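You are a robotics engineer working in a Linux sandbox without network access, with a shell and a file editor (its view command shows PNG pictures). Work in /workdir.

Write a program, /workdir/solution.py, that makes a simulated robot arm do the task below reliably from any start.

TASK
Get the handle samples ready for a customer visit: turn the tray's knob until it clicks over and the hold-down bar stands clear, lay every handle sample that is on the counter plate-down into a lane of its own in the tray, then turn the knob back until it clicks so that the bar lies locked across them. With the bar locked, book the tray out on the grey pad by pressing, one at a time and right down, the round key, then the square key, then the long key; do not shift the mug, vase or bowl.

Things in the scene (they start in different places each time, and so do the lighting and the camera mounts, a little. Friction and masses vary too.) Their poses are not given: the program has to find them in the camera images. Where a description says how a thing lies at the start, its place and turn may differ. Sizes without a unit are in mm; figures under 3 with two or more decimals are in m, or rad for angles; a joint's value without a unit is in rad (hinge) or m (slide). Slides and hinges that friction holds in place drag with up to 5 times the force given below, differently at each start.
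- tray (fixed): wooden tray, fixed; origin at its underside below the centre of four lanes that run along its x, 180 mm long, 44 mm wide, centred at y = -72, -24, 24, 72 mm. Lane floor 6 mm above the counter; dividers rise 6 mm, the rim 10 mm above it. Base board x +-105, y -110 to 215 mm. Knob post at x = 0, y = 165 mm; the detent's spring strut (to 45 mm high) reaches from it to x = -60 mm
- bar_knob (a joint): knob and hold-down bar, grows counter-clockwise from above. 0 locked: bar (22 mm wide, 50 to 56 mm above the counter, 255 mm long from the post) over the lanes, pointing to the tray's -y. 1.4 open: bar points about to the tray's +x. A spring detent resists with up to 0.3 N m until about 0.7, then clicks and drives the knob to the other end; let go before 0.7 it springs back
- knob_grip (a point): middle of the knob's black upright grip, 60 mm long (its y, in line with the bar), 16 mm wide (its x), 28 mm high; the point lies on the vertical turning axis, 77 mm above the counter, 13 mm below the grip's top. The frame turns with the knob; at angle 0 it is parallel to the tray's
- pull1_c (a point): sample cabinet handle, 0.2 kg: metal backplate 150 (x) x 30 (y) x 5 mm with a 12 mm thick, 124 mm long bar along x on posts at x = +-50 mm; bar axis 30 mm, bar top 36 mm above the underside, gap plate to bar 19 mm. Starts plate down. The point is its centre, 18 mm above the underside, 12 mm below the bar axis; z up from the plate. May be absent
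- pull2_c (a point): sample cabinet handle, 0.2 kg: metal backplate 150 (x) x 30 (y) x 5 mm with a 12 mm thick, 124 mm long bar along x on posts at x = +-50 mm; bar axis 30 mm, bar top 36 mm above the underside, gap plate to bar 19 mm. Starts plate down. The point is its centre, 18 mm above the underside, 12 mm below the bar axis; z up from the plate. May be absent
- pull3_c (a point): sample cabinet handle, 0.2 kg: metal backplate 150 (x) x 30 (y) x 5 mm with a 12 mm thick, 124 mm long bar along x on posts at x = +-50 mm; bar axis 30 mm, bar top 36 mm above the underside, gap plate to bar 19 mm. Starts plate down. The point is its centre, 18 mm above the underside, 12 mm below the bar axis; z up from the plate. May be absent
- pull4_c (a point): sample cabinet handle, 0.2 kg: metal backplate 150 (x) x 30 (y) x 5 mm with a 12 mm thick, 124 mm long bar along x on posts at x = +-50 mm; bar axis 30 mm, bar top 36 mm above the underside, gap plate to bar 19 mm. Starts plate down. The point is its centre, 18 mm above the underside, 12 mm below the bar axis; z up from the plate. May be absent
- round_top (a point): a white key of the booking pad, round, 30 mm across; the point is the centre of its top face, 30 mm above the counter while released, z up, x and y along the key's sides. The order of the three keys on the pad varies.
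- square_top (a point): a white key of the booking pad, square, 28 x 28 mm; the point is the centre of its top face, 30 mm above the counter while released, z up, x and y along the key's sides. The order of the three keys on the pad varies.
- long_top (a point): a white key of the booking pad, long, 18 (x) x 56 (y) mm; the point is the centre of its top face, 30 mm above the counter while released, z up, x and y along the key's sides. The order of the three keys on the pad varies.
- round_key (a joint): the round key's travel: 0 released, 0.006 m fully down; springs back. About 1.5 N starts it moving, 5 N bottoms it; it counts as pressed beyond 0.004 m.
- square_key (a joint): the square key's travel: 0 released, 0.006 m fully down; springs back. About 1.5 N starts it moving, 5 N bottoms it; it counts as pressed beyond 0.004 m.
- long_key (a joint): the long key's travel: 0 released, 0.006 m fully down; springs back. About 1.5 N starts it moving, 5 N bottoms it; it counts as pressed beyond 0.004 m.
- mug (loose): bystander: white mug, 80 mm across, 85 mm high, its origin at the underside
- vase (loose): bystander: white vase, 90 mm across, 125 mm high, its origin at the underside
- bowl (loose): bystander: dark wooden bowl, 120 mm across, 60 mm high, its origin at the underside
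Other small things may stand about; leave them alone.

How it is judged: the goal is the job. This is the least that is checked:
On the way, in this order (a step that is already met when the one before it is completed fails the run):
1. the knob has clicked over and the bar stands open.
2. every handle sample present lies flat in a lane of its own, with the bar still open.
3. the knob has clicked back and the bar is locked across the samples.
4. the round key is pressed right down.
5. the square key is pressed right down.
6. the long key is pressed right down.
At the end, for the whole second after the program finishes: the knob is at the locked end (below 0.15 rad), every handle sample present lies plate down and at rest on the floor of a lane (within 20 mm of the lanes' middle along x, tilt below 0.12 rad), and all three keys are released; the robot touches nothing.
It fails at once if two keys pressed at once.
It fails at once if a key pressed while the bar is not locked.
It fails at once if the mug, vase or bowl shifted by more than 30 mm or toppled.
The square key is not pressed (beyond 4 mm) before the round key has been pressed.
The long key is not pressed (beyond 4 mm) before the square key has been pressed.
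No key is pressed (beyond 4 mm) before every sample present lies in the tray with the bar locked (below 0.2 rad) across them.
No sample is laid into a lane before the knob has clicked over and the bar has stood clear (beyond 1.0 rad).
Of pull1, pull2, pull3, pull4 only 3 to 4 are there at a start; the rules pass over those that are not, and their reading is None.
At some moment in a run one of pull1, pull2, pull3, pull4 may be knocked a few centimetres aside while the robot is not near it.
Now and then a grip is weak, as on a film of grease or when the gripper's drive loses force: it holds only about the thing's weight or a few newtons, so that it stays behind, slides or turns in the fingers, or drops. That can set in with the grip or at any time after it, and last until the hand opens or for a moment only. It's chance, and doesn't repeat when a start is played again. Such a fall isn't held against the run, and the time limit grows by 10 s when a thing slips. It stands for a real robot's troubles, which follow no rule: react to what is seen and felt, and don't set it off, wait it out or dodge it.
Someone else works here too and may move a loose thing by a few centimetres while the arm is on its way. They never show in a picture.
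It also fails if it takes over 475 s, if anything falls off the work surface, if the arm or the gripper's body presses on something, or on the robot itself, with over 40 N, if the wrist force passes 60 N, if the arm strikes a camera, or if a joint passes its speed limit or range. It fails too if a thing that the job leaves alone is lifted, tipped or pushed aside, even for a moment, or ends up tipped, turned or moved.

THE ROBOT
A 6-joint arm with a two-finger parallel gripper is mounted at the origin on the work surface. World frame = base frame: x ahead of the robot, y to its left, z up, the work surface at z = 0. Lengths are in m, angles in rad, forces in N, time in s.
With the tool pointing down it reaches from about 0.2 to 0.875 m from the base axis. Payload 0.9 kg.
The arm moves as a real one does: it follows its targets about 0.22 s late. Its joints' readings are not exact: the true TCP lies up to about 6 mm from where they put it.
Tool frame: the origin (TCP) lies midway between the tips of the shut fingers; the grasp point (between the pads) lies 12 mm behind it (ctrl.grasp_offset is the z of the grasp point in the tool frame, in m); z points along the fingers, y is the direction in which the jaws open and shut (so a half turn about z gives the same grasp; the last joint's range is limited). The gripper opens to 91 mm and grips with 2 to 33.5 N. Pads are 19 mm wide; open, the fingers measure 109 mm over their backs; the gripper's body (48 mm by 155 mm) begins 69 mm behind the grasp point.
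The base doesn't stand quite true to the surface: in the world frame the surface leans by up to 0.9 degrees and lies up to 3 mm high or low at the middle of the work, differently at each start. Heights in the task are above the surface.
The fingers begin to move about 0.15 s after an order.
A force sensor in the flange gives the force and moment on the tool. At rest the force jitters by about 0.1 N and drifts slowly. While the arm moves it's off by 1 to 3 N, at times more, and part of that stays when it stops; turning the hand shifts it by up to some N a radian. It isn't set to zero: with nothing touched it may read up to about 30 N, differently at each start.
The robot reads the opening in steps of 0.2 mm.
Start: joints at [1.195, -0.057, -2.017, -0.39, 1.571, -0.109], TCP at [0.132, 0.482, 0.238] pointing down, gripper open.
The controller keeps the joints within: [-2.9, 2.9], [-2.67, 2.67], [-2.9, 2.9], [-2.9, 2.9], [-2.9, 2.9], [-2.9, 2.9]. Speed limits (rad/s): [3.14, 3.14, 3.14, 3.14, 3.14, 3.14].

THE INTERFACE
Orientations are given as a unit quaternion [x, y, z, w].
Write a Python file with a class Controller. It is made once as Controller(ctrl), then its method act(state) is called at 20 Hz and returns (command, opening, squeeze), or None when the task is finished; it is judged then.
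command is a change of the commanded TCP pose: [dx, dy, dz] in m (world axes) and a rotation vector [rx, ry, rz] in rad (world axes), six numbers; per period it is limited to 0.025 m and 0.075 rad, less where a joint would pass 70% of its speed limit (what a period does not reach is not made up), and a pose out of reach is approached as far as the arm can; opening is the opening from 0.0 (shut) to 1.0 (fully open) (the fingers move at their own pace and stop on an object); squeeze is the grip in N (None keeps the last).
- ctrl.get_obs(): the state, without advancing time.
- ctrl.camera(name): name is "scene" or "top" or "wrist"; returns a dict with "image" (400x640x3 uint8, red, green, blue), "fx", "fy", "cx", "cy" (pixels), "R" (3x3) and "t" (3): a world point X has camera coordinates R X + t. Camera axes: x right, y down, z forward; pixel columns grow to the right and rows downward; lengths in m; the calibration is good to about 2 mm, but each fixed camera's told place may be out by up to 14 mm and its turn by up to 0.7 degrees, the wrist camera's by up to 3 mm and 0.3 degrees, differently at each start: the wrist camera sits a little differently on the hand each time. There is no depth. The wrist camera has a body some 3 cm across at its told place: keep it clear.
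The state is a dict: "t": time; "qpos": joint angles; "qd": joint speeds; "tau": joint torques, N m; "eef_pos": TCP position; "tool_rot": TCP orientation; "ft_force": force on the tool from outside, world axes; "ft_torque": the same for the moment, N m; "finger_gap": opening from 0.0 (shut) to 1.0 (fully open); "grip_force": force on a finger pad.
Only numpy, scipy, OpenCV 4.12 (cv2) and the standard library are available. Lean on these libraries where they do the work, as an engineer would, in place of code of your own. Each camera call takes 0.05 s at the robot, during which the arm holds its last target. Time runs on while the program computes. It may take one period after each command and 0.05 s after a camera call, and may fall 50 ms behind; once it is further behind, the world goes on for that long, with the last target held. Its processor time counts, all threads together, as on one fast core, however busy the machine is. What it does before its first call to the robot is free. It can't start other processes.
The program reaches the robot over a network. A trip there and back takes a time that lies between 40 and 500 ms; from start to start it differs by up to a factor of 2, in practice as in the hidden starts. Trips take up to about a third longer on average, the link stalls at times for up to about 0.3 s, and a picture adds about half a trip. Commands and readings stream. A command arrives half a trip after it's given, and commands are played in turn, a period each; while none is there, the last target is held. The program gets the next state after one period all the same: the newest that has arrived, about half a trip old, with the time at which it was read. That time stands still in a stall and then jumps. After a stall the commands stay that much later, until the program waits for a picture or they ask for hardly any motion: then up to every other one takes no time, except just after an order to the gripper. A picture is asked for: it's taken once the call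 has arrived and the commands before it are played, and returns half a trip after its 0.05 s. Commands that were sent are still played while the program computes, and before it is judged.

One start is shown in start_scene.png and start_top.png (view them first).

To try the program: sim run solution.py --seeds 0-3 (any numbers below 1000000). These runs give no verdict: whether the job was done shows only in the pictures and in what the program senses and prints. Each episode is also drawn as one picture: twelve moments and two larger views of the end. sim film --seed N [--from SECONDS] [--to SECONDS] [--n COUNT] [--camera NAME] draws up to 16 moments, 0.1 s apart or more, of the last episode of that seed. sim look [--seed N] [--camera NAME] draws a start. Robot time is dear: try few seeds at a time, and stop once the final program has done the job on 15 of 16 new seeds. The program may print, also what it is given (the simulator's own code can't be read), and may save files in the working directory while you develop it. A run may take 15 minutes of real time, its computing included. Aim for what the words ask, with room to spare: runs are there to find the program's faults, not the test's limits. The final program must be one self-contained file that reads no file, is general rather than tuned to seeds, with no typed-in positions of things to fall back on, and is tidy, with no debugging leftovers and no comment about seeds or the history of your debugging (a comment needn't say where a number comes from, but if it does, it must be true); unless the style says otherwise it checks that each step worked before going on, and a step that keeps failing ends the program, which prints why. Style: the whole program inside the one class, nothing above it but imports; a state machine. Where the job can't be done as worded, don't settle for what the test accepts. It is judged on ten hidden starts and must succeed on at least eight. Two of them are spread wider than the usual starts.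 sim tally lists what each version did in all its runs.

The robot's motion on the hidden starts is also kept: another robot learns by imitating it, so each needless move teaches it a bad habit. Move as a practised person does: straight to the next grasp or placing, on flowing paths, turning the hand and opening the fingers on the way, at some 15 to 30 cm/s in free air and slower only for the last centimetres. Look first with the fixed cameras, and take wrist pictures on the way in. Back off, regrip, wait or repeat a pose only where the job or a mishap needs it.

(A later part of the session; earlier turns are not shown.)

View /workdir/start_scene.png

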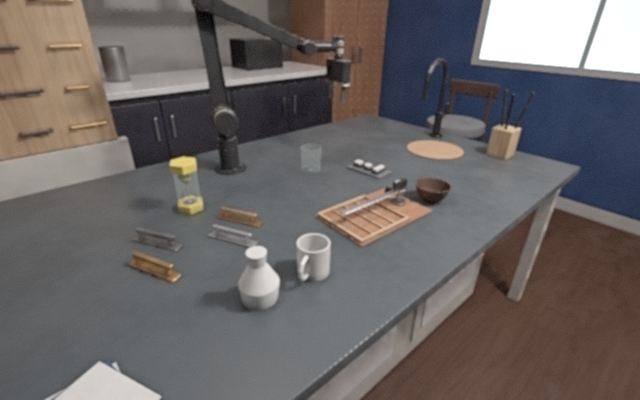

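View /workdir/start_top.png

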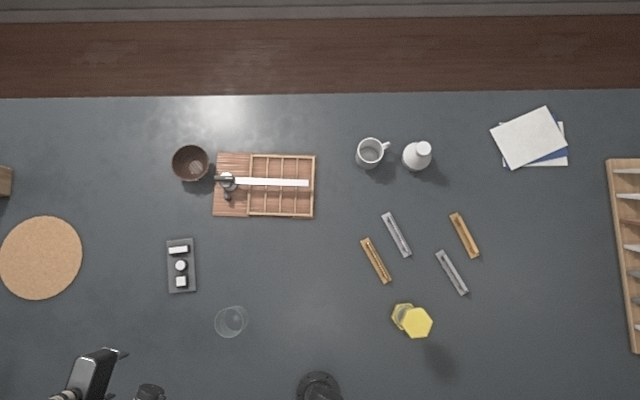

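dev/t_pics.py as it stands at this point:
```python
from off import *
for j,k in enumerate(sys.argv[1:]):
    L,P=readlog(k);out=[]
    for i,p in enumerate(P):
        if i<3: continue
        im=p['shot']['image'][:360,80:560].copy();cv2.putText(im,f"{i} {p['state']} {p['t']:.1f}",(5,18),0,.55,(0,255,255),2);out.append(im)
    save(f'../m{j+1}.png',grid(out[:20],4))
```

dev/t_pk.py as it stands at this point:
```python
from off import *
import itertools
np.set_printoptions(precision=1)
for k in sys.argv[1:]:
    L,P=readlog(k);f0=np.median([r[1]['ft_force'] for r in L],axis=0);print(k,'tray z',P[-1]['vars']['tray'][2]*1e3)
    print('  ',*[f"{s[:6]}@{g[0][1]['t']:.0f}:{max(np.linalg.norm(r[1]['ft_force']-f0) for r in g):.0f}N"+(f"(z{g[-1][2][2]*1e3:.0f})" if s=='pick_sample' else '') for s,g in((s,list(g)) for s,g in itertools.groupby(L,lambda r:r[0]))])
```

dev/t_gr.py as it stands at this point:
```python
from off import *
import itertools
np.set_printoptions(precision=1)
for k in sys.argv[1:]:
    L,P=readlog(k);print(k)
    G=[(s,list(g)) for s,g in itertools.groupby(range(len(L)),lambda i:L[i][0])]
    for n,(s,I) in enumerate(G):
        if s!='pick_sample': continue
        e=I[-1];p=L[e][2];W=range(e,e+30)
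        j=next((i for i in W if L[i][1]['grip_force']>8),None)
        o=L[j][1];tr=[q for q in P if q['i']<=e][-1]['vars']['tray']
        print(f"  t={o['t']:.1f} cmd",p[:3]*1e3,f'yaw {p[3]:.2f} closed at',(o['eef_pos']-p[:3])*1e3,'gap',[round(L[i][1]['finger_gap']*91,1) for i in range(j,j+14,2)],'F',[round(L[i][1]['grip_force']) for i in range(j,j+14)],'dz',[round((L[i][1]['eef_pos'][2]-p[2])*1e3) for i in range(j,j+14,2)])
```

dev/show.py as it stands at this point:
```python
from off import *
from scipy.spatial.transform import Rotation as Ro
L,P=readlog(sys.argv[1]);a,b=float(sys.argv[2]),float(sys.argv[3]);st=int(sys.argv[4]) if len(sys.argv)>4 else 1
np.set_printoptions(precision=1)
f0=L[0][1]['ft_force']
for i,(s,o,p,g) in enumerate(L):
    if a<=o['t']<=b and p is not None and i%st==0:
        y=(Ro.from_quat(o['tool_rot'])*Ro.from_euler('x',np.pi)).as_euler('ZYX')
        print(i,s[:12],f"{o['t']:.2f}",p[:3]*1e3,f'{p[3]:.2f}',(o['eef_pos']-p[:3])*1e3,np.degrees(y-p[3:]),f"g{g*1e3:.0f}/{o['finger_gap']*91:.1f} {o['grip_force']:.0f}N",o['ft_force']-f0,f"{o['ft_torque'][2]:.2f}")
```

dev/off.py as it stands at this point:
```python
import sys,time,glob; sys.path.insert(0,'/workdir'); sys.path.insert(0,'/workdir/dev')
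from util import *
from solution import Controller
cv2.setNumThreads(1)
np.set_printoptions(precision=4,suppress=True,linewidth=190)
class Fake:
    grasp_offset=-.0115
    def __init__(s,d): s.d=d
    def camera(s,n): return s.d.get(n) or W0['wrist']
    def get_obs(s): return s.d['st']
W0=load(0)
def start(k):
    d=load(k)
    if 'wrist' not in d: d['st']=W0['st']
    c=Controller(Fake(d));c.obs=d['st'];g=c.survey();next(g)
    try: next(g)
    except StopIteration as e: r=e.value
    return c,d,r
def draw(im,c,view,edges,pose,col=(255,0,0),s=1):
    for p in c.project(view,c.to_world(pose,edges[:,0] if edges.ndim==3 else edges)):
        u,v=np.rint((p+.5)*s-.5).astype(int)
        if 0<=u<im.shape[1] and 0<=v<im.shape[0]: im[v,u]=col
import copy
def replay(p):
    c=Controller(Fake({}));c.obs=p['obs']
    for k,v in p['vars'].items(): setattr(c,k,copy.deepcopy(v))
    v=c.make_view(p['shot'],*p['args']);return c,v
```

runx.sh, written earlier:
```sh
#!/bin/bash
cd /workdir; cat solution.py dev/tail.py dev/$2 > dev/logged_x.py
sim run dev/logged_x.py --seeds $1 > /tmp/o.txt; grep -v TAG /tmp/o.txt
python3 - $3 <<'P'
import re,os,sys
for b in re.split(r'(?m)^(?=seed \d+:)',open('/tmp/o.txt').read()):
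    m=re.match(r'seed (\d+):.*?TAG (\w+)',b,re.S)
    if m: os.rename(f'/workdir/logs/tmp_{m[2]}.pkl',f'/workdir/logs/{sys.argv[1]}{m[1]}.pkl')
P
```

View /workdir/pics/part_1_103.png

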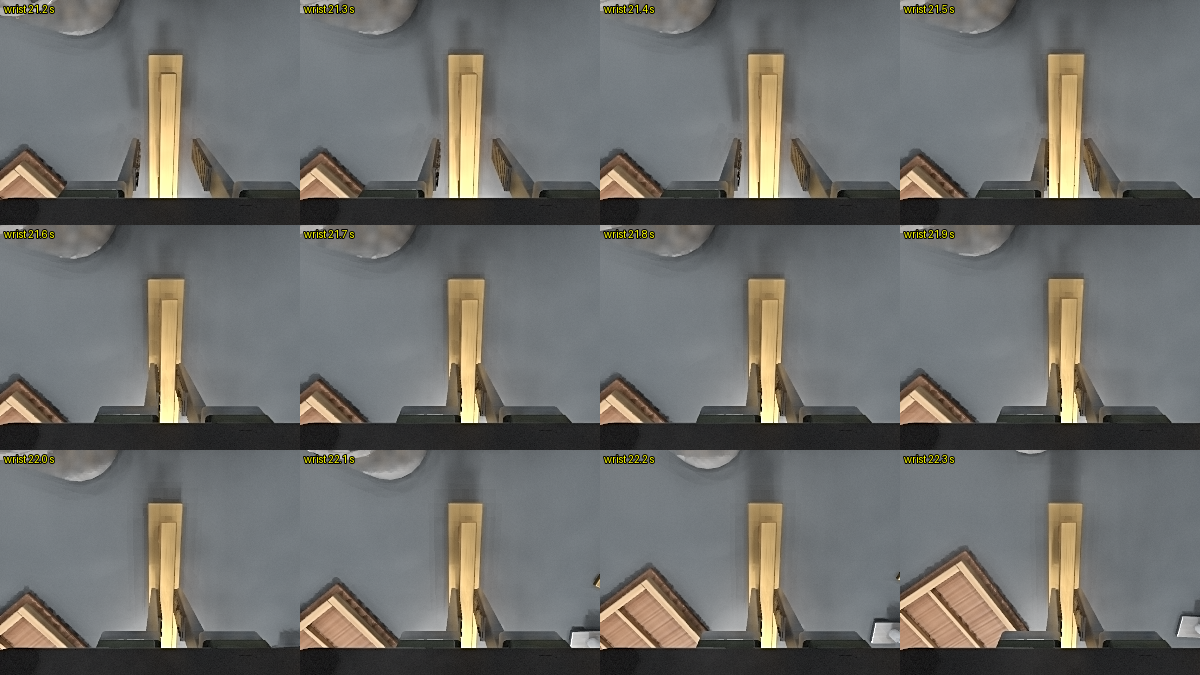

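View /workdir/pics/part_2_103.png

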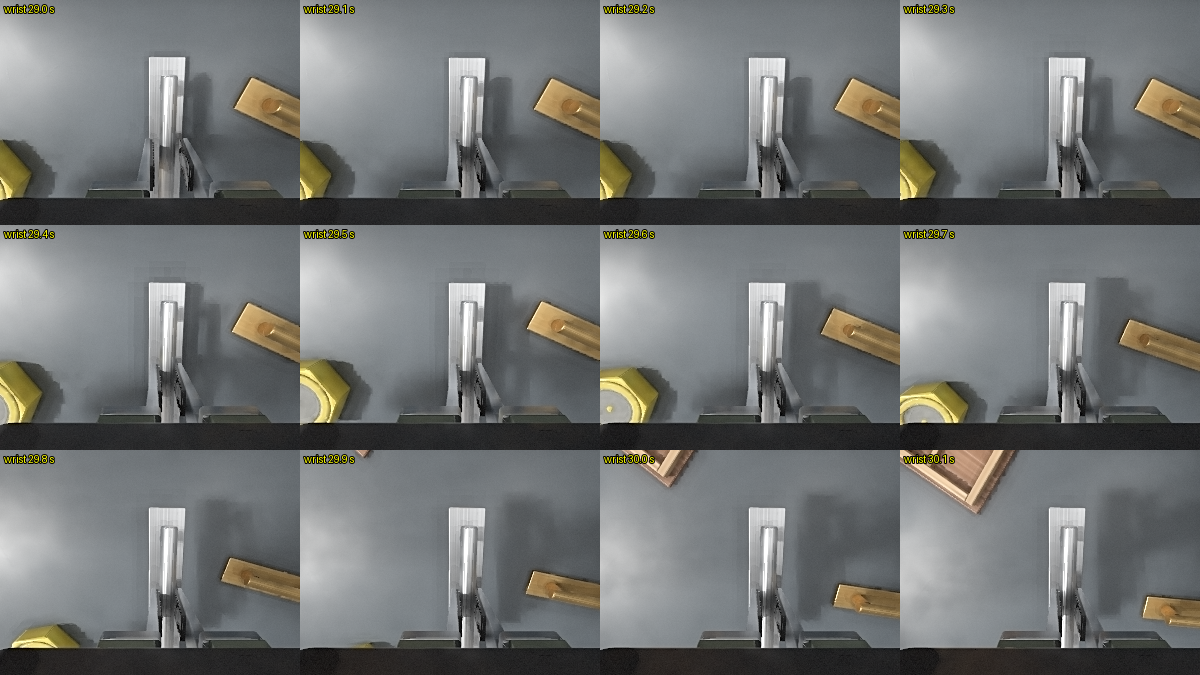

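```bash
cd /workdir && cat > dev/tail_tip.py <<'P'

Base2=Controller
class Controller(Base2):
    tipped=set()
    def lay_sample(s):
        before=set(s.filled)
        r=yield from super().lay_sample()
        i=len(before)
        if len(s.filled)>i and i in (0,2) and i not in s.tipped:
            s.tipped.add(i);lane,=s.filled-before;s.filled.remove(lane)
            at=lambda y,z:s.compose(s.level(s.tray),[0,lane+y,z,0,0,0])
            yield from s.move([at(0,.07)])
            s.gap=0
            yield from s.move([at(.024,.07)])
            yield from s.move([at(.024,.033)],gentle=True)
            yield from s.move([at(-.03,.031)])
            yield from s.move([at(-.03,.10)])
            yield from s.hold(.8)
            print(f"{s.obs['t']:.1f} INJECT tip {i}")
            return s.sample_lost()
        return r
P
dev/runx.sh 99,103 tail_tip.py t; cd dev; python3 t_pics.py t99 t103;python3 t_pk.py t99 t103
```

View /workdir/m1.png

View /workdir/m2.png

```text
seed 99: ran (94.98 s, 3.22 s of it while the program computed)
  peaks (forces smoothed over 0.04 s; joint_speed as a share of its limit): {'wrist_N': 18.1, 'joint_speed': 0.6}; upsets: ['pull1 was moved 22 mm at 12.4 s', 'pull3 knocked at 29.7 s']
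  printed:
    21.0 INJECT tip 0
    21.0 s: sample 1 slipped from the fingers; trying again.
    27.2 s: sample 1 lay on its side; trying again.
    54.8 INJECT tip 2
    54.8 s: sample 3 slipped from the fingers; trying again.
    61.1 s: sample 3 lay on its side; trying again.
    The samples are locked in the tray and the tray is booked out.
seed 103: ran (81.38 s, 2.83 s of it while the program computed)
  peaks (forces smoothed over 0.04 s; joint_speed as a share of its limit): {'wrist_N': 15.9, 'joint_speed': 0.48}; upsets: ['pull1 was moved 18 mm at 11.6 s', 'pull3 knocked at 21.9 s']
  printed:
    19.8 INJECT tip 0
    19.8 s: sample 1 slipped from the fingers; trying again.
    25.6 s: sample 1 lay on its side; trying again.
    51.0 INJECT tip 2
    51.0 s: sample 3 slipped from the fingers; trying again.
    57.6 s: sample 3 lay on its side; trying again.
    The samples are locked in the tray and the tray is booked out.
seed 99 drawn, picture: /workdir/pics/film_167_99.png
seed 103 drawn, picture: /workdir/pics/film_167_103.png
2 run
t99 tray z 4.889401717436103
   survey@0:1N reach_@0:3N open_k@6:18N reach_@10:18N pick_s@12:2N(z21) lay_sa@14:13N reach_@21:1N right_@22:4N reach_@27:4N pick_s@29:3N(z22) lay_sa@31:5N reach_@34:2N pick_s@37:3N(z22) lay_sa@39:4N reach_@42:3N pick_s@45:2N(z22) lay_sa@48:12N reach_@55:1N right_@55:4N reach_@61:4N pick_s@63:3N(z22) lay_sa@65:4N reach_@68:3N pick_s@71:1N(z25) lay_sa@73:5N check_@76:3N lock_k@78:5N reach_@82:7N press_@84:18N withdr@93:11N done@93:12N
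t103 tray z 2.2895601820936937
   survey@0:3N reach_@0:3N open_k@5:7N reach_@9:7N pick_s@12:3N(z20) lay_sa@14:13N reach_@20:1N right_@20:4N reach_@26:3N pick_s@27:2N(z20) lay_sa@29:16N reach_@32:3N pick_s@34:3N(z18) lay_sa@37:4N reach_@40:2N pick_s@42:3N(z19) lay_sa@45:8N reach_@51:1N right_@52:5N reach_@58:4N pick_s@59:5N(z18) lay_sa@61:5N check_@65:2N lock_k@66:7N reach_@71:4N press_@73:14N withdr@79:11N done@80:12N
```

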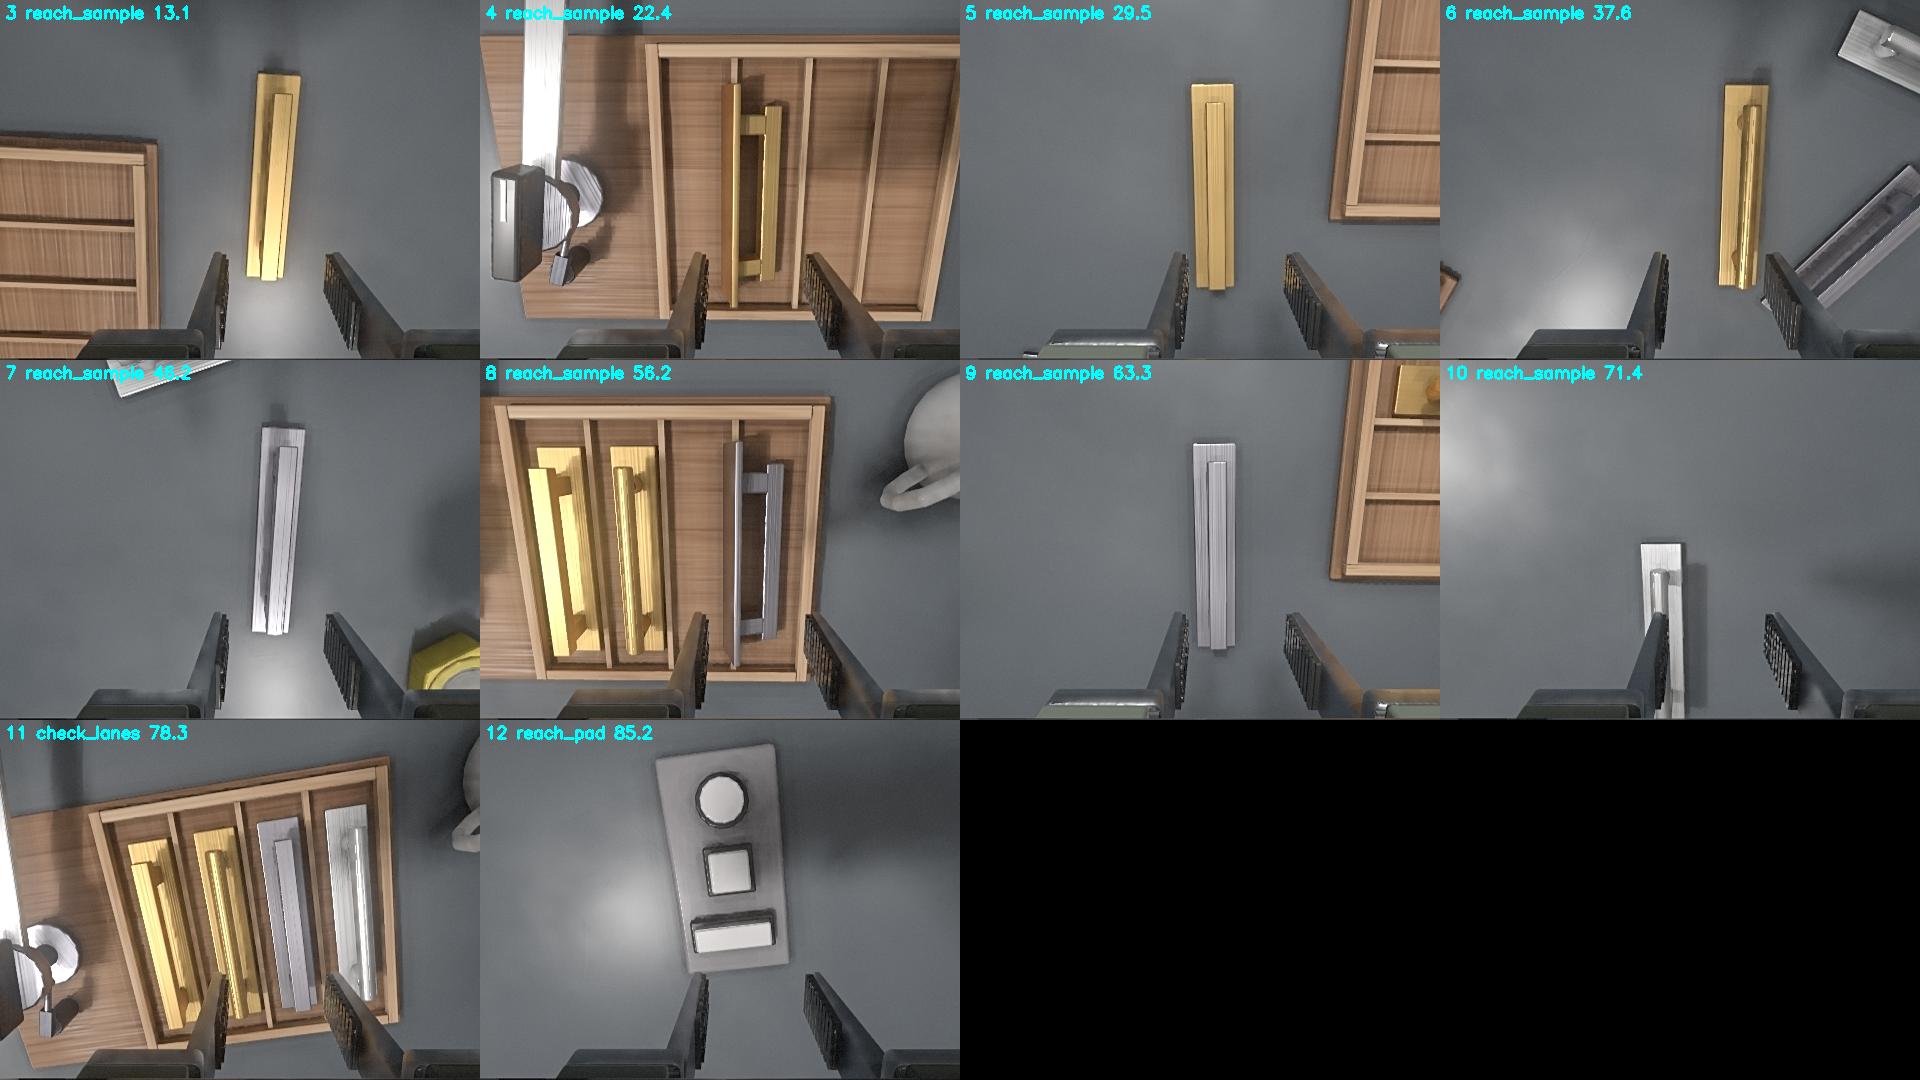

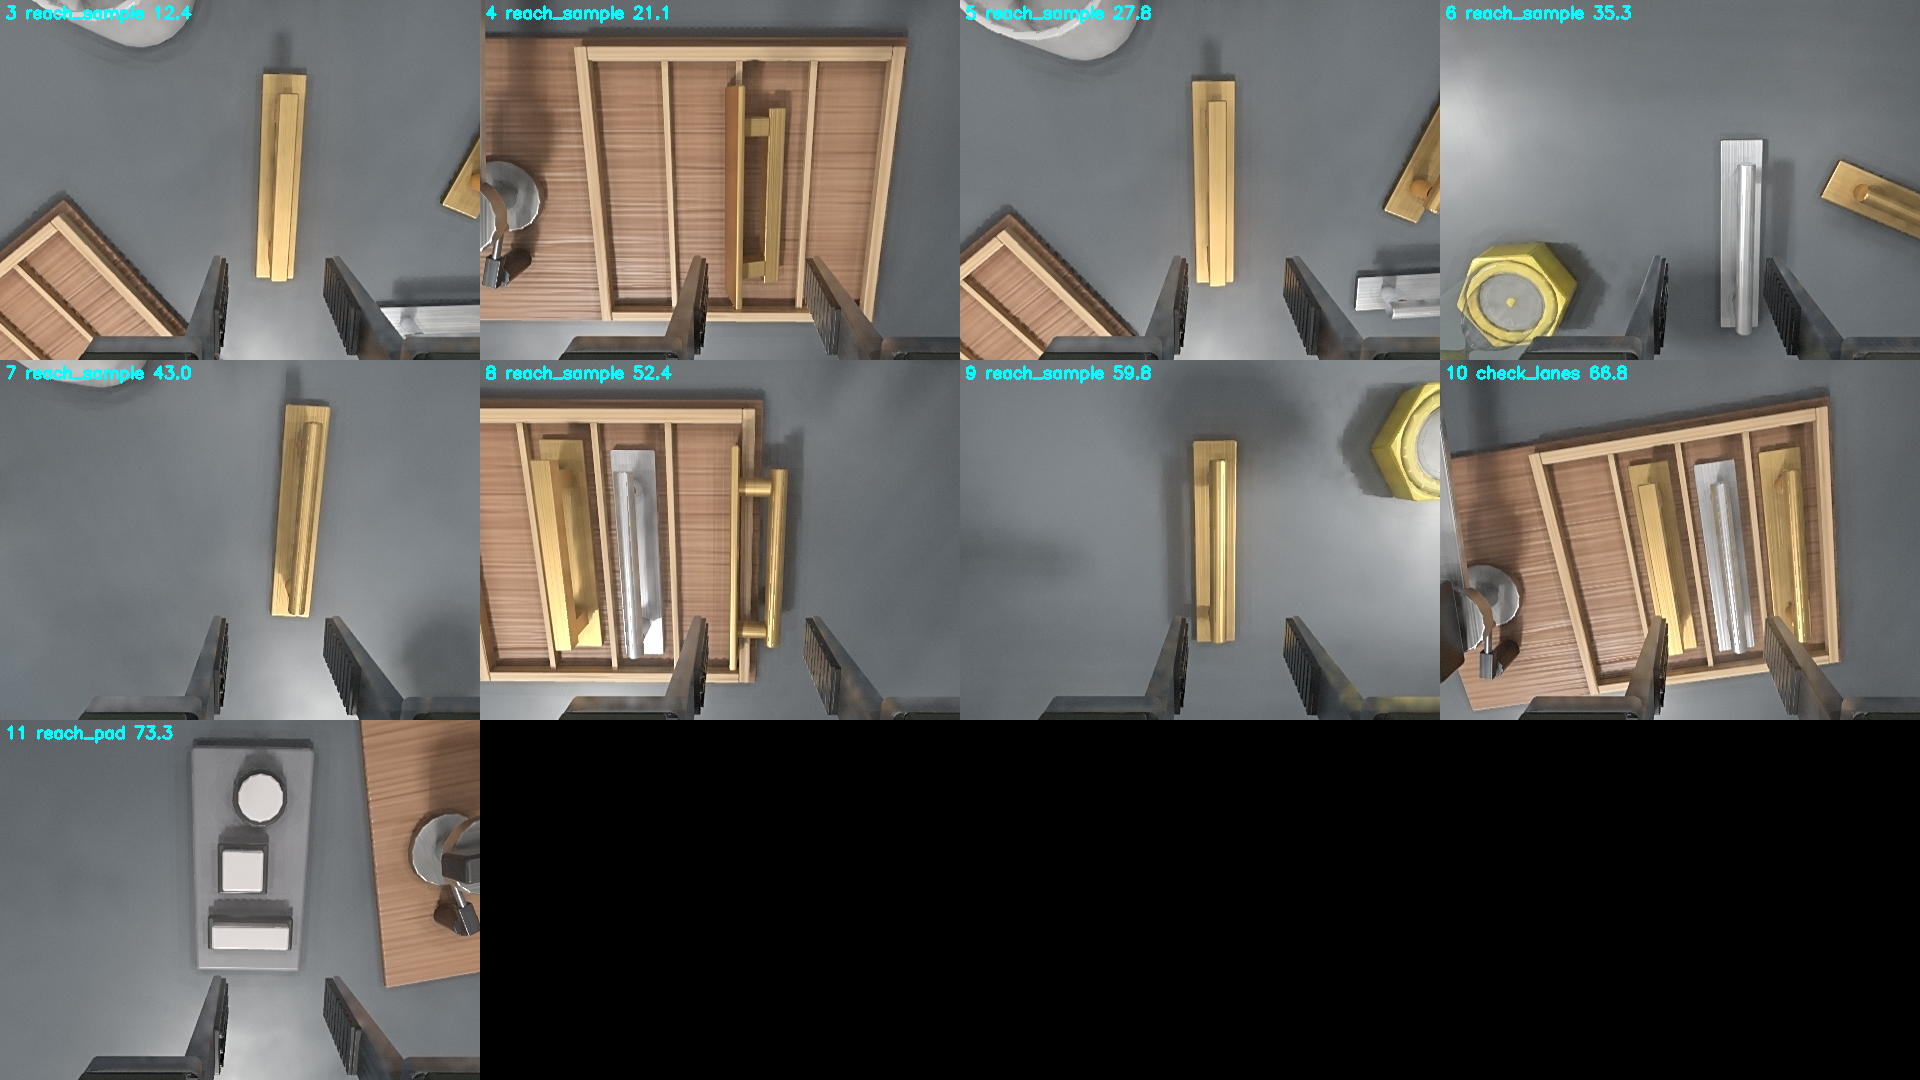

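```bash
cd /workdir/dev && python3 t_gr.py t103; python3 show.py t103 29.6 32.4 1 | cut -c1-150; cd ..; sim film --seed 103 --from 29.6 --to 30.7 --n 12 --camera wrist
```

View /workdir/pics/part_3_103.png

```text
t103
  t=14.5 cmd [ 555.7 -199.8   19.7] yaw -0.53 closed at [0.5 0.5 0.7] gap [11.8, 11.8, 11.8, 11.8, 11.8, 11.8, 11.8] F [13, 13, 13, 13, 13, 13, 13, 13, 13, 13, 13, 13, 13, 13] dz [1, 1, 1, 2, 11, 37, 40]
  t=29.9 cmd [ 562.6 -193.8   19.8] yaw -0.50 closed at [ 0.3 -0.1  0.7] gap [11.8, 11.8, 11.8, 11.8, 11.8, 11.8, 11.8] F [13, 13, 13, 13, 13, 13, 13, 13, 13, 13, 13, 13, 13, 13] dz [1, 2, 11, 24, 37, 46, 53]
  t=37.5 cmd [ 392.7 -315.    18.3] yaw 1.10 closed at [0.8 0.4 0.7] gap [11.5, 11.5, 11.5, 11.5, 11.5, 11.5, 11.5] F [13, 13, 13, 13, 13, 13, 13, 13, 13, 13, 13, 13, 13, 13] dz [1, 1, 3, 11, 21, 33, 53]
  t=45.2 cmd [ 517.4 -365.2   19.5] yaw -0.89 closed at [0.4 0.2 0.7] gap [11.5, 11.5, 11.5, 11.5, 11.5, 11.5, 11.5] F [13, 13, 13, 13, 13, 13, 13, 13, 13, 13, 13, 13, 13, 13] dz [1, 1, 4, 13, 33, 44, 51]
  t=61.9 cmd [ 389.5 -278.4   18.2] yaw -2.04 closed at [0.6 0.2 0.8] gap [11.5, 11.5, 11.5, 11.5, 11.5, 11.5, 11.5] F [13, 13, 13, 13, 13, 13, 13, 13, 13, 13, 13, 13, 13, 13] dz [1, 1, 3, 7, 15, 40, 46]
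472 lay_sample 29.68 [ 559.2 -179.9   65.8] -0.47 [  3.5 -14.1 -43.7] [-2.1 -0.   0. ] g0/35.9 0N [-2.7 -1.9  0.6] -0.04
473 lay_sample 29.73 [ 556.9 -170.2   70.8] -0.44 [  5.9 -23.8 -49.3] [-3.5 -0.   0. ] g0/30.5 0N [-2.9 -1.5  0.2] -0.06
474 lay_sample 29.73 [ 554.2 -159.1   74.1] -0.42 [  8.5 -34.9 -52.6] [-5.1 -0.   0. ] g0/30.5 0N [-2.9 -1.5  0.2] -0.06
475 lay_sample 29.73 [ 551.4 -147.7   76. ] -0.39 [ 11.3 -46.3 -54.6] [-6.8 -0.   0. ] g0/29.4 0N [-2.9 -1.8  0.3] -0.06
476 lay_sample 29.78 [ 548.7 -136.2   77. ] -0.36 [ 14.1 -57.8 -56.1] [-8.4 -0.   0. ] g0/22.4 0N [-3.  -1.7  0.4] -0.06
477 lay_sample 29.83 [ 545.9 -124.7   77.3] -0.33 [ 16.9 -69.3 -56.7] [-10.1  -0.    0. ] g0/15.0 0N [-3.3 -1.5  0.5] -0.06
478 lay_sample 29.88 [ 543.1 -113.1   77.3] -0.30 [ 19.7 -80.8 -56.8] [-11.8  -0.   -0. ] g0/11.8 13N [-3.8 -1.5  1.3] -0.06
479 lay_sample 30.04 [ 540.3 -101.6   77.3] -0.27 [ 21.5 -91.9 -56.6] [-13.5   0.2  -0. ] g0/11.8 13N [-2.7 -2.1 -3.4] -0.05
480 lay_sample 30.09 [537.6 -90.1  77.3] -0.24 [  23.4 -103.1  -55.2] [-15.1   0.4  -0. ] g0/11.8 13N [-3.4 -1.  -4.1] -0.05
481 lay_sample 30.14 [534.8 -78.5  77.3] -0.21 [  25.7 -114.4  -51.6] [-16.8   0.4  -0. ] g0/11.8 13N [-2.9 -1.9 -4.6] -0.06
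482 lay_sample 30.19 [532.  -67.   77.3] -0.18 [  28.  -125.6  -46.4] [-18.5   0.4  -0. ] g0/11.8 13N [-3.  -1.1 -4.7] -0.04
483 lay_sample 30.23 [529.2 -55.5  77.3] -0.15 [  30.5 -137.   -40.9] [-20.1   0.4  -0. ] g0/11.8 13N [-2.5 -1.8 -3.8] -0.05
484 lay_sample 30.28 [526.4 -43.9  77.3] -0.12 [  32.8 -148.5  -33.6] [-21.6   0.3  -0.4] g0/11.8 13N [-3.6 -2.4 -3.7] -0.06
485 lay_sample 30.33 [523.7 -32.4  77.3] -0.09 [  35.9 -157.2  -25.8] [-22.8   0.   -0.4] g0/11.8 13N [-3.2 -2.1 -1.8] -0.05
486 lay_sample 30.37 [520.9 -20.9  77.3] -0.06 [  38.5 -165.4  -21. ] [-23.9  -0.1  -0.4] g0/11.8 13N [-2.6 -2.5 -1.2] -0.04
487 lay_sample 30.41 [518.1  -9.3  77.3] -0.03 [  40.4 -171.5  -16. ] [-24.8  -0.1  -0.4] g0/11.8 13N [-3.  -3.  -2.3] -0.06
488 lay_sample 30.46 [515.3   2.2  77.2] -0.00 [  41.5 -175.   -11. ] [-25.3  -0.1  -0.4] g0/11.8 13N [-2.8 -0.9 -1.4] -0.05
489 lay_sample 30.51 [512.6  13.7  76.5] 0.02 [  42.5 -177.4   -6.3] [-25.7  -0.2  -0.4] g0/11.8 13N [-2.9 -2.8 -0.9] -0.06
490 lay_sample 30.57 [509.8  25.2  75. ] 0.05 [  42.2 -176.7   -2.4] [-25.6  -0.1  -0.3] g0/11.8 13N [-2.5 -2.8 -2.5] -0.04
491 lay_sample 30.62 [507.1  36.5  72.5] 0.08 [  42.5 -177.1    1.8] [-25.7  -0.   -0.3] g0/11.8 13N [-2.2 -1.3 -2.8] -0.04
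492 lay_sample 30.67 [504.6  46.8  68.5] 0.11 [  42.1 -176.2    6.8] [-25.6   0.   -0.3] g0/11.8 13N [-3.1 -2.  -4. ] -0.06
493 lay_sample 30.74 [502.7  54.7  63.3] 0.13 [  40.  -167.2   12.9] [-24.4   0.1  -0.3] g0/11.8 13N [-1.5 -2.6 -2. ] -0.05
494 lay_sample 30.79 [501.4  60.1  56.8] 0.14 [  38.7 -161.1   19.7] [-23.5   0.1  -0.3] g0/11.8 13N [-2.1 -1.8 -2. ] -0.04
495 lay_sample 30.84 [500.7  62.8  49.9] 0.15 [  36.7 -152.2   26.9] [-22.2   0.1  -0.3] g0/11.8 13N [-1.4 -1.3 -2. ] -0.05
496 lay_sample 30.88 [500.6  63.5  44.1] 0.15 [  34.6 -143.1   32.9] [-20.9   0.1  -0.2] g0/11.8 13N [-0.5 -1.6 -1.8] -0.05
497 lay_sample 30.93 [500.5  63.6  40. ] 0.15 [  31.9 -131.4   37.1] [-19.2   0.1  -0.2] g0/11.8 13N [-1.6 -3.5 -3. ] -0.05
498 lay_sample 30.98 [500.5  63.6  37. ] 0.15 [  29.3 -119.5   40.1] [-17.5   0.1  -0.1] g0/11.8 13N [-2.6 -3.  -3.1] -0.04
499 lay_sample 31.03 [500.5  63.6  34.1] 0.15 [  26.6 -107.6   43.1] [-15.8   0.1  -0.1] g0/11.8 13N [-2.2 -2.4 -2.1] -0.04
500 lay_sample 31.08 [500.5  63.6  31.1] 0.15 [ 23.9 -95.7  46.1] [-14.1   0.1  -0. ] g0/11.8 13N [-3.5 -2.  -1.2] -0.06
501 lay_sample 31.13 [500.5  63.6  28.2] 0.15 [ 21.1 -83.8  48.9] [-12.4   0.1  -0. ] g0/11.8 13N [-3.1 -2.1 -1.5] -0.04
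502 lay_sample 31.16 [500.5  63.6  26.7] 0.15 [ 19.8 -77.9  50.3] [-11.5   0.1  -0. ] g0/11.8 13N [-3.  -1.6 -1.9] -0.03
503 lay_sample 31.19 [500.5  63.6  25.2] 0.15 [ 18.  -70.1  51.6] [-10.4   0.1   0. ] g0/11.8 13N [-3.1 -0.9 -1.7] -0.04
504 lay_sample 31.24 [500.5  63.6  25.2] 0.15 [ 15.3 -58.6  50.8] [-8.7  0.   0. ] g0/11.8 13N [-1.3 -1.3 -1. ] -0.04
505 lay_sample 31.29 [500.5  63.6  25.2] 0.15 [ 12.7 -47.4  49.3] [-7.  0.  0.] g0/11.8 13N [ 0.2 -1.1 -2.4] -0.04
506 lay_sample 31.38 [500.5  63.6  25.2] 0.15 [  8.8 -30.2  45.7] [-4.5 -0.1  0. ] g0/11.8 13N [-1.8  0.1 -3.3] -0.04
507 lay_sample 31.43 [500.5  63.6  25.2] 0.15 [  6.9 -21.5  42.1] [-3.2 -0.2  0. ] g42/11.8 13N [-1.  -0.4 -2. ] -0.03
508 lay_sample 31.48 [500.5  63.6  25.2] 0.15 [  4.8 -13.7  36.5] [-2.1 -0.2  0. ] g42/11.8 13N [-2.   0.6 -2.2] -0.05
509 lay_sample 31.53 [500.5  63.6  25.2] 0.15 [ 3.3 -8.9 31.3] [-1.3 -0.1  0. ] g42/11.8 13N [-1.9  0.  -2.8] -0.04
510 lay_sample 31.58 [500.5  63.6  25.2] 0.15 [ 2.2 -5.6 26.3] [-0.9 -0.1  0. ] g42/11.8 13N [-1.8 -1.3 -2.6] -0.04
511 lay_sample 31.63 [500.5  63.6  25.2] 0.15 [ 1.6 -3.5 21.8] [-0.5 -0.1  0. ] g42/11.8 13N [-1.8 -2.2 -2.2] -0.04
512 lay_sample 31.63 [500.5  63.6  25.2] 0.15 [ 1.6 -3.5 21.8] [-0.5 -0.1  0. ] g42/11.8 13N [-1.8 -2.2 -2.2] -0.04
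513 lay_sample 31.68 [500.5  63.6  25.2] 0.15 [ 1.2 -2.3 18.4] [-0.4 -0.1  0. ] g42/11.8 13N [-0.7 -1.4 -1.9] -0.03
514 lay_sample 31.73 [500.5  63.6  25.2] 0.15 [ 0.9 -1.5 14.5] [-0.2 -0.1  0. ] g42/11.8 13N [-1.4 -1.8 -2. ] -0.05
515 lay_sample 31.77 [500.5  63.6  25.2] 0.15 [ 0.7 -1.  11. ] [-0.1 -0.   0. ] g42/11.8 13N [-0.6 -1.6 -2.3] -0.02
516 lay_sample 31.88 [500.5  63.6  25.2] 0.15 [ 2.5 -0.6  7.9] [-0.1 -0.5 -0.1] g42/11.8 13N [-5.  -1.8 11.1] -0.04
517 lay_sample 31.93 [500.5  63.6  25.2] 0.15 [ 4.  -0.6  7.9] [-0.1 -0.7 -0.2] g42/11.8 13N [-5.3 -1.6 14.1] -0.04
518 lay_sample 31.99 [500.5  63.6  25.2] 0.15 [ 5.2 -0.6  7.9] [-0.1 -0.9 -0.2] g42/11.8 13N [-5.2 -1.4 15.4] -0.05
519 lay_sample 32.04 [500.5  63.6  25.2] 0.15 [ 4.9 -0.5  6.7] [-0.1 -0.8 -0.2] g42/12.9 0N [-0.2 -1.   0.5] -0.03
520 reach_sample 32.09 [500.5  63.6  26.9] 0.15 [ 2.5 -0.4  1.9] [-0.1 -0.4 -0.1] g42/17.9 0N [-2.  -2.2 -0.3] -0.05
521 reach_sample 32.13 [500.5  63.6  29.3] 0.15 [ 1.6 -0.4 -1.7] [-0.1 -0.3 -0. ] g42/23.3 0N [-1.5 -2.1  0.1] -0.02
522 reach_sample 32.18 [500.5  63.6  34.2] 0.15 [ 1.  -0.5 -7.5] [-0.1 -0.1 -0. ] g42/30.3 0N [-1.9 -1.4 -0.1] -0.03
523 reach_sample 32.23 [500.5  63.6  41.2] 0.15 [  0.7  -0.5 -15.1] [-0.1 -0.1 -0.1] g42/37.2 0N [-1.7 -1.6 -0.1] -0.03
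524 reach_sample 32.27 [500.5  63.6  50.1] 0.15 [  0.5  -0.5 -24.3] [-0.1 -0.1 -0.1] g42/40.1 0N [-1.9 -1.6 -0.2] -0.04
525 reach_sample 32.27 [500.5  63.5  61. ] 0.15 [  0.6  -0.5 -35.2] [-0.1 -0.1 -0.1] g42/40.1 0N [-1.9 -1.6 -0.2] -0.04
526 reach_sample 32.27 [500.1  62.3  73.5] 0.15 [  1.    0.8 -47.7] [-0.3 -0.1 -0.1] g42/40.1 0N [-1.9 -1.6 -0.2] -0.04
527 reach_sample 32.33 [499.1  59.3  84.7] 0.16 [  1.9   3.8 -59.1] [-0.7 -0.  -0.1] g42/41.4 0N [-1.8 -1.4 -0.1] -0.05
528 reach_sample 32.38 [497.4  54.5  94.5] 0.18 [  3.4   8.7 -69.1] [-1.4 -0.  -0.1] g42/41.7 0N [-2.  -1.6 -0.4] -0.05
picture: /workdir/pics/part_3_103.png
```

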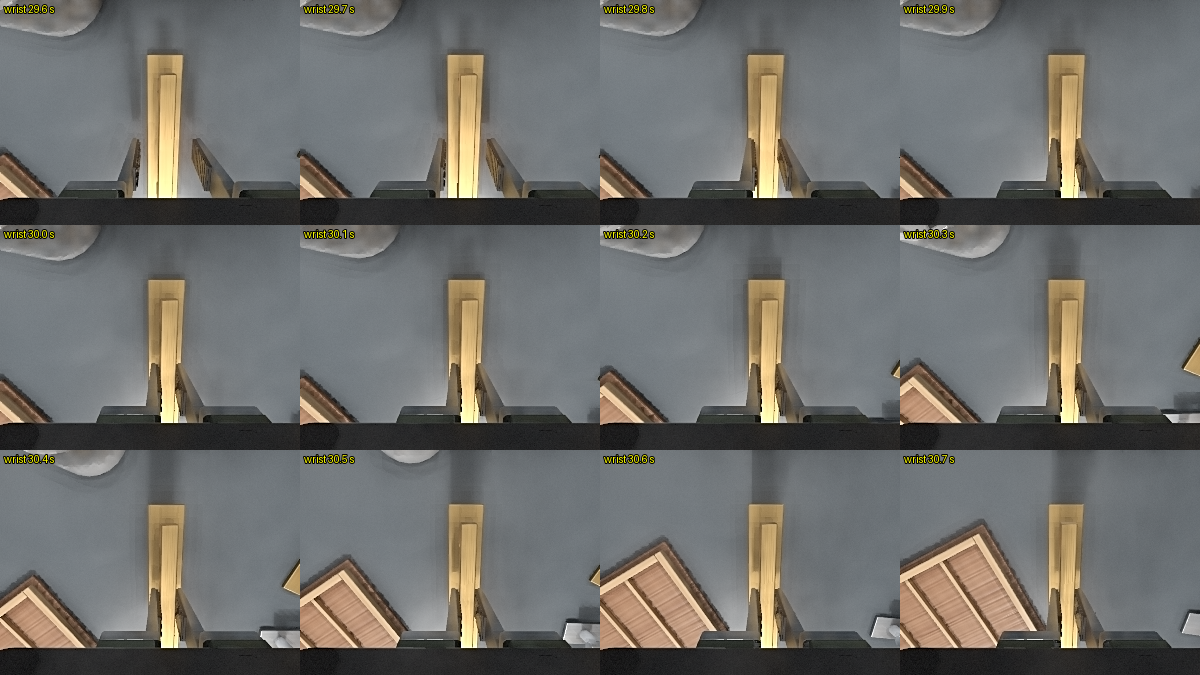

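```bash
cd /workdir/dev && cat > t_gr2.py <<'P'
from off import *
import itertools
np.set_printoptions(precision=1)
for k in sys.argv[1:]:
    L,P=readlog(k);print(k)
    G=[(s,list(g)) for s,g in itertools.groupby(range(len(L)),lambda i:L[i][0])]
    for n,(s,I) in enumerate(G):
        if s!='pick_sample': continue
        e=I[-1];j=next((i for i in range(e,e+30) if L[i][1]['grip_force']>8),None)
        if j is None: continue
        f0=np.mean([L[i][1]['ft_force'] for i in range(j-4,j)],axis=0)
        J=[];i=j
        while L[i][1]['grip_force']>3: J.append(i);i+=1
        U=list({L[i][1]['t']:i for i in J}.values());F=np.array([L[i][1]['ft_force']-f0 for i in U])
        o=L[J[-1]][1]
        print(f"  t={L[j][1]['t']:.1f} gap {L[j][1]['finger_gap']*91:.1f} held {o['t']-L[j][1]['t']:.1f}s Fz",F[:10,2],'mid',np.median(F[10:,2]).round(1) if len(F)>12 else '-','end',F[-1,2].round(1),'z',round(o['eef_pos'][2]*1e3,1))
P
python3 t_gr2.py t103 t99 d3 d6 d95 110 118 129 0 3 11 119
```

```text
t103
  t=14.5 gap 11.8 held 2.1s Fz [ 1.   0.8  0.9 -2.3 -3.1 -3.5 -3.3 -2.7 -3.6 -4. ] mid -2.5 end -2.8 z 27.4
  t=29.9 gap 11.8 held 2.1s Fz [ 0.9 -3.7 -4.4 -4.9 -5.  -4.1 -4.1 -2.1 -1.6 -2.6] mid -2.3 end 15.1 z 33.1
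  t=37.5 gap 11.5 held 2.5s Fz [ 0.7  0.8 -0.6 -2.1 -2.7 -2.4 -2.3 -2.5 -1.3 -1. ] mid -1.4 end -1.6 z 27.7
  t=45.2 gap 11.5 held 2.4s Fz [ 1.7  1.3 -0.3 -1.4 -2.3 -2.8 -1.5 -2.5 -0.7 -1.6] mid -1.6 end -1.2 z 29.0
  t=61.9 gap 11.5 held 3.0s Fz [ 1.8  1.4 -0.3 -2.3 -1.9 -1.8 -1.8 -1.6 -2.1 -1.6] mid -1.6 end -1.5 z 27.3
t99
  t=15.2 gap 11.8 held 2.4s Fz [ 0.9 -1.7 -2.3 -1.8 -2.1 -2.6 -2.2 -2.1 -2.  -1.5] mid -1.4 end -1.3 z 28.8
  t=31.7 gap 11.8 held 2.5s Fz [ 3.9 -2.3 -3.3 -2.5 -2.7 -2.1 -2.2 -1.9 -2.6 -2.1] mid -1.8 end 0.1 z 30.0
  t=39.8 gap 11.5 held 2.8s Fz [ 1.2 -0.3 -3.3 -2.6 -3.8 -3.5 -3.7 -3.  -2.6 -1.9] mid -2.1 end -2.4 z 28.2
  t=48.4 gap 11.8 held 3.1s Fz [ 1.5  0.7  1.3  0.7  1.1 -1.6 -3.1 -2.8 -4.6 -3.3] mid -2.0 end -2.9 z 30.2
  t=65.5 gap 11.8 held 2.4s Fz [ 3.9  1.5  0.5 -0.4 -2.6 -3.6 -2.2 -3.3 -3.1 -2. ] mid -1.8 end 0.1 z 30.5
  t=73.6 gap 11.5 held 2.8s Fz [ 0.5  0.8  0.3  0.4 -2.6 -3.6 -3.5 -3.6 -5.2 -3.7] mid -2.6 end 0.5 z 30.3
d3
  t=14.4 gap 11.5 held 1.1s Fz [ 0.5  0.3  0.2 -1.6 -3.9 -3.7 -2.7 -3.6 -2.2 -1.6] mid -2.4 end -3.5 z 76.1
  t=20.1 gap 11.5 held 0.4s Fz [ 1.1  1.6  1.7  1.7 -0.4 -3.  -3.3 -4.2  2. ] mid - end 2.0 z 44.3
  t=24.7 gap 11.5 held 1.6s Fz [ 2.   2.5  2.5 -0.2 -3.1 -2.9 -2.8 -2.8 -3.8 -2.6] mid -2.4 end -2.7 z 25.3
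  t=31.3 gap 12.0 held 2.3s Fz [ 1.3  0.6  1.4 -0.3 -2.2 -3.1 -3.  -2.4 -1.4 -2.3] mid -2.1 end -0.4 z 25.7
  t=38.5 gap 11.5 held 1.3s Fz [ 0.8  0.8 -2.6 -4.1 -3.  -3.  -1.3 -1.7 -1.4 -1.6] mid -2.5 end -3.6 z 76.1
  t=44.3 gap 11.5 held 1.3s Fz [ 1.3  1.  -0.7 -3.1 -2.8 -4.1 -3.  -2.6 -3.3 -1.7] mid -1.7 end -1.9 z 25.8
d6
  t=14.1 gap 11.5 held 1.8s Fz [ 0.9  0.4  0.2 -2.3 -3.6 -3.1 -3.3 -4.1 -2.2 -2.4] mid -2.5 end -3.4 z 132.1
  t=24.7 gap 11.8 held 2.7s Fz [ 0.   0.1 -0.8 -2.2 -2.6 -3.1 -2.4 -2.5 -2.  -1.1] mid -1.7 end 1.3 z 32.2
  t=33.1 gap 11.5 held 0.3s Fz [ 1.5  1.5  1.6 -0.  -1.8 -2.1 -2.5  2.4] mid - end 2.4 z 34.6
  t=37.7 gap 11.5 held 2.0s Fz [ 2.   0.9  0.7 -2.2 -3.4 -2.3 -2.9 -2.6 -1.7 -1.4] mid -1.8 end -4.3 z 83.3
d95
  t=15.0 gap 11.8 held 1.6s Fz [ 1.5 -1.1 -3.4 -3.9 -3.9 -2.8 -3.  -3.3 -3.5 -3.2] mid -2.5 end -2.5 z 79.0
  t=20.8 gap 11.7 held 1.8s Fz [ 2.9  3.2  4.1  4.2  3.3  1.5 -3.2 -3.9 -3.7 -4.1] mid -1.6 end -1.4 z 28.1
  t=27.5 gap 11.8 held 1.8s Fz [-0.  -2.7 -3.5 -4.  -4.  -2.9 -2.8 -4.4 -3.  -2.3] mid -2.8 end -2.3 z 80.4
  t=33.7 gap 12.5 held 1.5s Fz [ 2.4  2.5  1.9  1.6 -1.3 -4.2 -3.3 -4.3 -3.5 -3.2] mid -2.7 end -3.2 z 30.5
  t=40.5 gap 11.5 held 0.3s Fz [ 0.5  0.3  0.5  0.3 -2.4 -1.5 -1.5] mid - end -1.5 z 31.1
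  t=44.8 gap 11.5 held 1.8s Fz [ 0.7 -0.7 -2.  -2.9 -2.6 -2.3 -3.1 -3.1 -1.5 -1. ] mid -2.1 end -2.8 z 80.0
  t=53.6 gap 11.5 held 2.3s Fz [ 1.4 -0.8 -2.9 -3.4 -3.6 -2.8 -3.8 -2.3 -3.  -2.7] mid -2.1 end -1.9 z 76.9
110
  t=14.7 gap 11.8 held 2.1s Fz [ 1.6  0.7 -0.  -2.9 -3.4 -3.4 -3.9 -4.  -4.1 -2.9] mid -2.3 end -1.7 z 35.0
  t=22.0 gap 11.5 held 2.5s Fz [ 1.5  0.9  0.2 -2.8 -3.3 -3.5 -3.4 -2.6 -2.8 -1.3] mid -2.3 end -2.5 z 35.3
  t=30.3 gap 11.8 held 3.0s Fz [ 0.9  1.1  0.7 -0.3 -2.  -3.5 -3.3 -2.2 -2.1 -3.1] mid -2.4 end -1.3 z 35.9
118
  t=15.9 gap 11.8 held 2.4s Fz [ 1.6  0.2  0.2 -1.6 -2.9 -2.  -2.3 -2.4 -1.2 -1.8] mid -1.6 end -1.4 z 37.1
  t=23.4 gap 11.5 held 2.4s Fz [ 0.2 -0.3 -0.8 -2.7 -3.9 -3.  -2.4 -1.8 -2.1 -2.6] mid -2.3 end -2.6 z 33.1
  t=31.5 gap 11.5 held 2.8s Fz [ 0.7  1.6  1.3  1.2 -2.2 -4.  -2.9 -4.3 -3.4 -4. ] mid -2.5 end -1.6 z 35.4
  t=39.8 gap 11.8 held 2.6s Fz [ 1.2  1.   0.8 -1.4 -2.5 -3.7 -2.4 -2.9 -2.5 -1.4] mid -1.9 end -1.9 z 37.7
129
  t=13.9 gap 11.5 held 2.3s Fz [ 1.9  0.8 -0.3 -2.3 -2.  -1.9 -2.2 -1.3 -1.5 -1.4] mid -1.7 end -1.9 z 35.8
  t=22.0 gap 12.0 held 2.8s Fz [ 1.3  0.1 -2.3 -1.6 -2.8 -3.8 -2.2 -1.8 -2.3 -2.1] mid -2.0 end -2.5 z 36.8
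  t=30.0 gap 11.5 held 2.5s Fz [ 0.7  0.8 -1.6 -3.3 -3.5 -3.1 -3.2 -3.8 -2.9 -1.5] mid -2.0 end -2.9 z 35.8
  t=38.0 gap 12.0 held 3.0s Fz [ 1.8  0.5  0.5 -0.1 -3.3 -4.8 -4.1 -3.8 -4.1 -3.8] mid -2.6 end -2.9 z 34.9
0
  t=15.4 gap 11.8 held 4.0s Fz [ 1.   0.9 -0.5 -2.7 -2.6 -2.7 -3.  -2.8 -1.8 -2.3] mid -2.0 end -2.9 z 37.2
  t=25.4 gap 11.5 held 2.9s Fz [ 0.6  1.   0.8 -2.2 -3.6 -3.3 -2.6 -2.9 -1.4 -2.8] mid -2.3 end -2.3 z 36.8
  t=34.0 gap 11.5 held 2.8s Fz [ 1.6  0.2 -3.8 -3.4 -4.9 -2.7 -3.8 -1.6 -2.1 -1.6] mid -2.3 end -2.3 z 37.3
  t=42.5 gap 11.8 held 3.0s Fz [ 1.6  1.4  1.   1.2 -1.5 -3.3 -3.2 -3.1 -4.3 -4.4] mid -2.5 end -2.7 z 37.3
3
  t=14.6 gap 11.5 held 3.6s Fz [ 0.9  1.1  1.  -1.1 -3.8 -3.4 -3.4 -3.5 -2.6 -0.7] mid -2.4 end -1.9 z 26.9
  t=23.0 gap 12.0 held 2.2s Fz [ 0.2  0.6 -0.6 -3.1 -3.3 -3.4 -3.1 -3.  -2.7 -2.1] mid -2.3 end -2.8 z 27.2
  t=30.2 gap 11.5 held 2.1s Fz [ 0.4  0.4 -0.7 -3.2 -3.7 -4.2 -4.6 -2.2 -1.5 -2.6] mid -2.5 end -2.5 z 28.0
11
  t=13.6 gap 11.8 held 2.9s Fz [ 1.6  0.2  0.4 -2.2 -1.8 -2.4 -2.5 -1.7 -2.4 -1.1] mid -1.4 end -1.9 z 29.7
  t=21.6 gap 11.5 held 2.6s Fz [-0.1  0.1 -1.8 -3.6 -3.  -2.5 -3.  -1.9 -1.6 -1.6] mid -2.2 end -2.2 z 29.5
  t=29.3 gap 11.5 held 2.6s Fz [ 1.4  1.  -1.2 -3.3 -3.1 -2.7 -2.4 -2.4 -3.3 -2.9] mid -1.7 end -1.8 z 30.3
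  t=38.1 gap 11.8 held 1.1s Fz [ 0.9  0.3 -0.5 -2.9 -3.5 -2.8 -2.8 -2.7 -2.7 -2. ] mid -1.7 end -2.0 z 26.3
119
  t=15.5 gap 11.5 held 3.7s Fz [ 1.3  0.7 -2.6 -2.4 -2.8 -2.2 -1.6 -1.5 -1.5 -0.7] mid -1.7 end -1.6 z 31.8
  t=24.8 gap 11.8 held 2.5s Fz [ 2.2  1.5  1.  -2.5 -3.  -3.4 -3.5 -2.2 -1.3 -3.5] mid -2.3 end -1.9 z 32.7
  t=33.1 gap 11.8 held 2.7s Fz [-0.6  1.2  1.6  1.3  1.2  1.  -1.9 -2.7 -3.3 -3.1] mid -2.0 end -1.8 z 35.4
  t=40.9 gap 11.5 held 2.2s Fz [ 1.1  1.1 -1.5 -3.5 -2.6 -3.7 -3.1 -3.1 -3.  -2.8] mid -2.3 end -1.9 z 32.3
```

```bash
cd /workdir && cat > dev/tail_shake.py <<'P'

Base2=Controller
class Controller(Base2):
    def lay_sample(s):
        here=s.pose.copy();out=[]
        for n in range(9):
            s.ACCELERATION=0.8 if n%3==0 else 4.0;s.SPEED=0.27 if n%3==0 else .45
            yield from s.move([s.raised(here,.07)])
            s.ACCELERATION=.8;s.SPEED=.27
            yield from s.move([s.raised(here,.001)],gentle=True)
            yield from s.hold(1.0)
            out.append((n,round(s.obs['ft_force'][2]-s.f0,1),round((s.obs['eef_pos'][2]-here[2])*1e3,1),round(s.finger_gap()*1e3,1)))
            if n%3==2:
                s.gap=.042;yield from s.hold(.4);yield from s.move([here]);yield from s.hold(.2);yield from s.close_fingers(13)
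        print(out)
        return 'done'
    def pick_sample(s):
        s.f0=s.obs['ft_force'][2]
        return (yield from super().pick_sample())
P
dev/runx.sh 103 tail_shake.py s
```

```text
seed 103: ran (38.17 s, 0.98 s of it while the program computed)
  peaks (forces smoothed over 0.04 s; joint_speed as a share of its limit): {'wrist_N': 6.35, 'joint_speed': 0.46}; upsets: ['pull1 was moved 18 mm at 11.6 s', 'pull3 knocked at 22.3 s']
  printed:
    [(0, np.float64(-2.7), np.float64(1.5), 11.8), (1, np.float64(-2.8), np.float64(1.6), 11.8), (2, np.float64(-2.9), np.float64(1.4), 11.8), (3, np.float64(-3.2), np.float64(1.4), 11.8), (4, np.float64(-2.8), np.float64(1.4), 11.8), (5, np.float64(-2.9), np.float64(1.4), 11.8), (6, np.float64(-2.9), np.float64(1.4), 11.8), (7, np.float64(-2.5), np.float64(1.4), 11.8), (8, np.float64(-3.0), np.float64(1.5), 11.8)]
seed 103 drawn, picture: /workdir/pics/film_168_103.png
1 run
```

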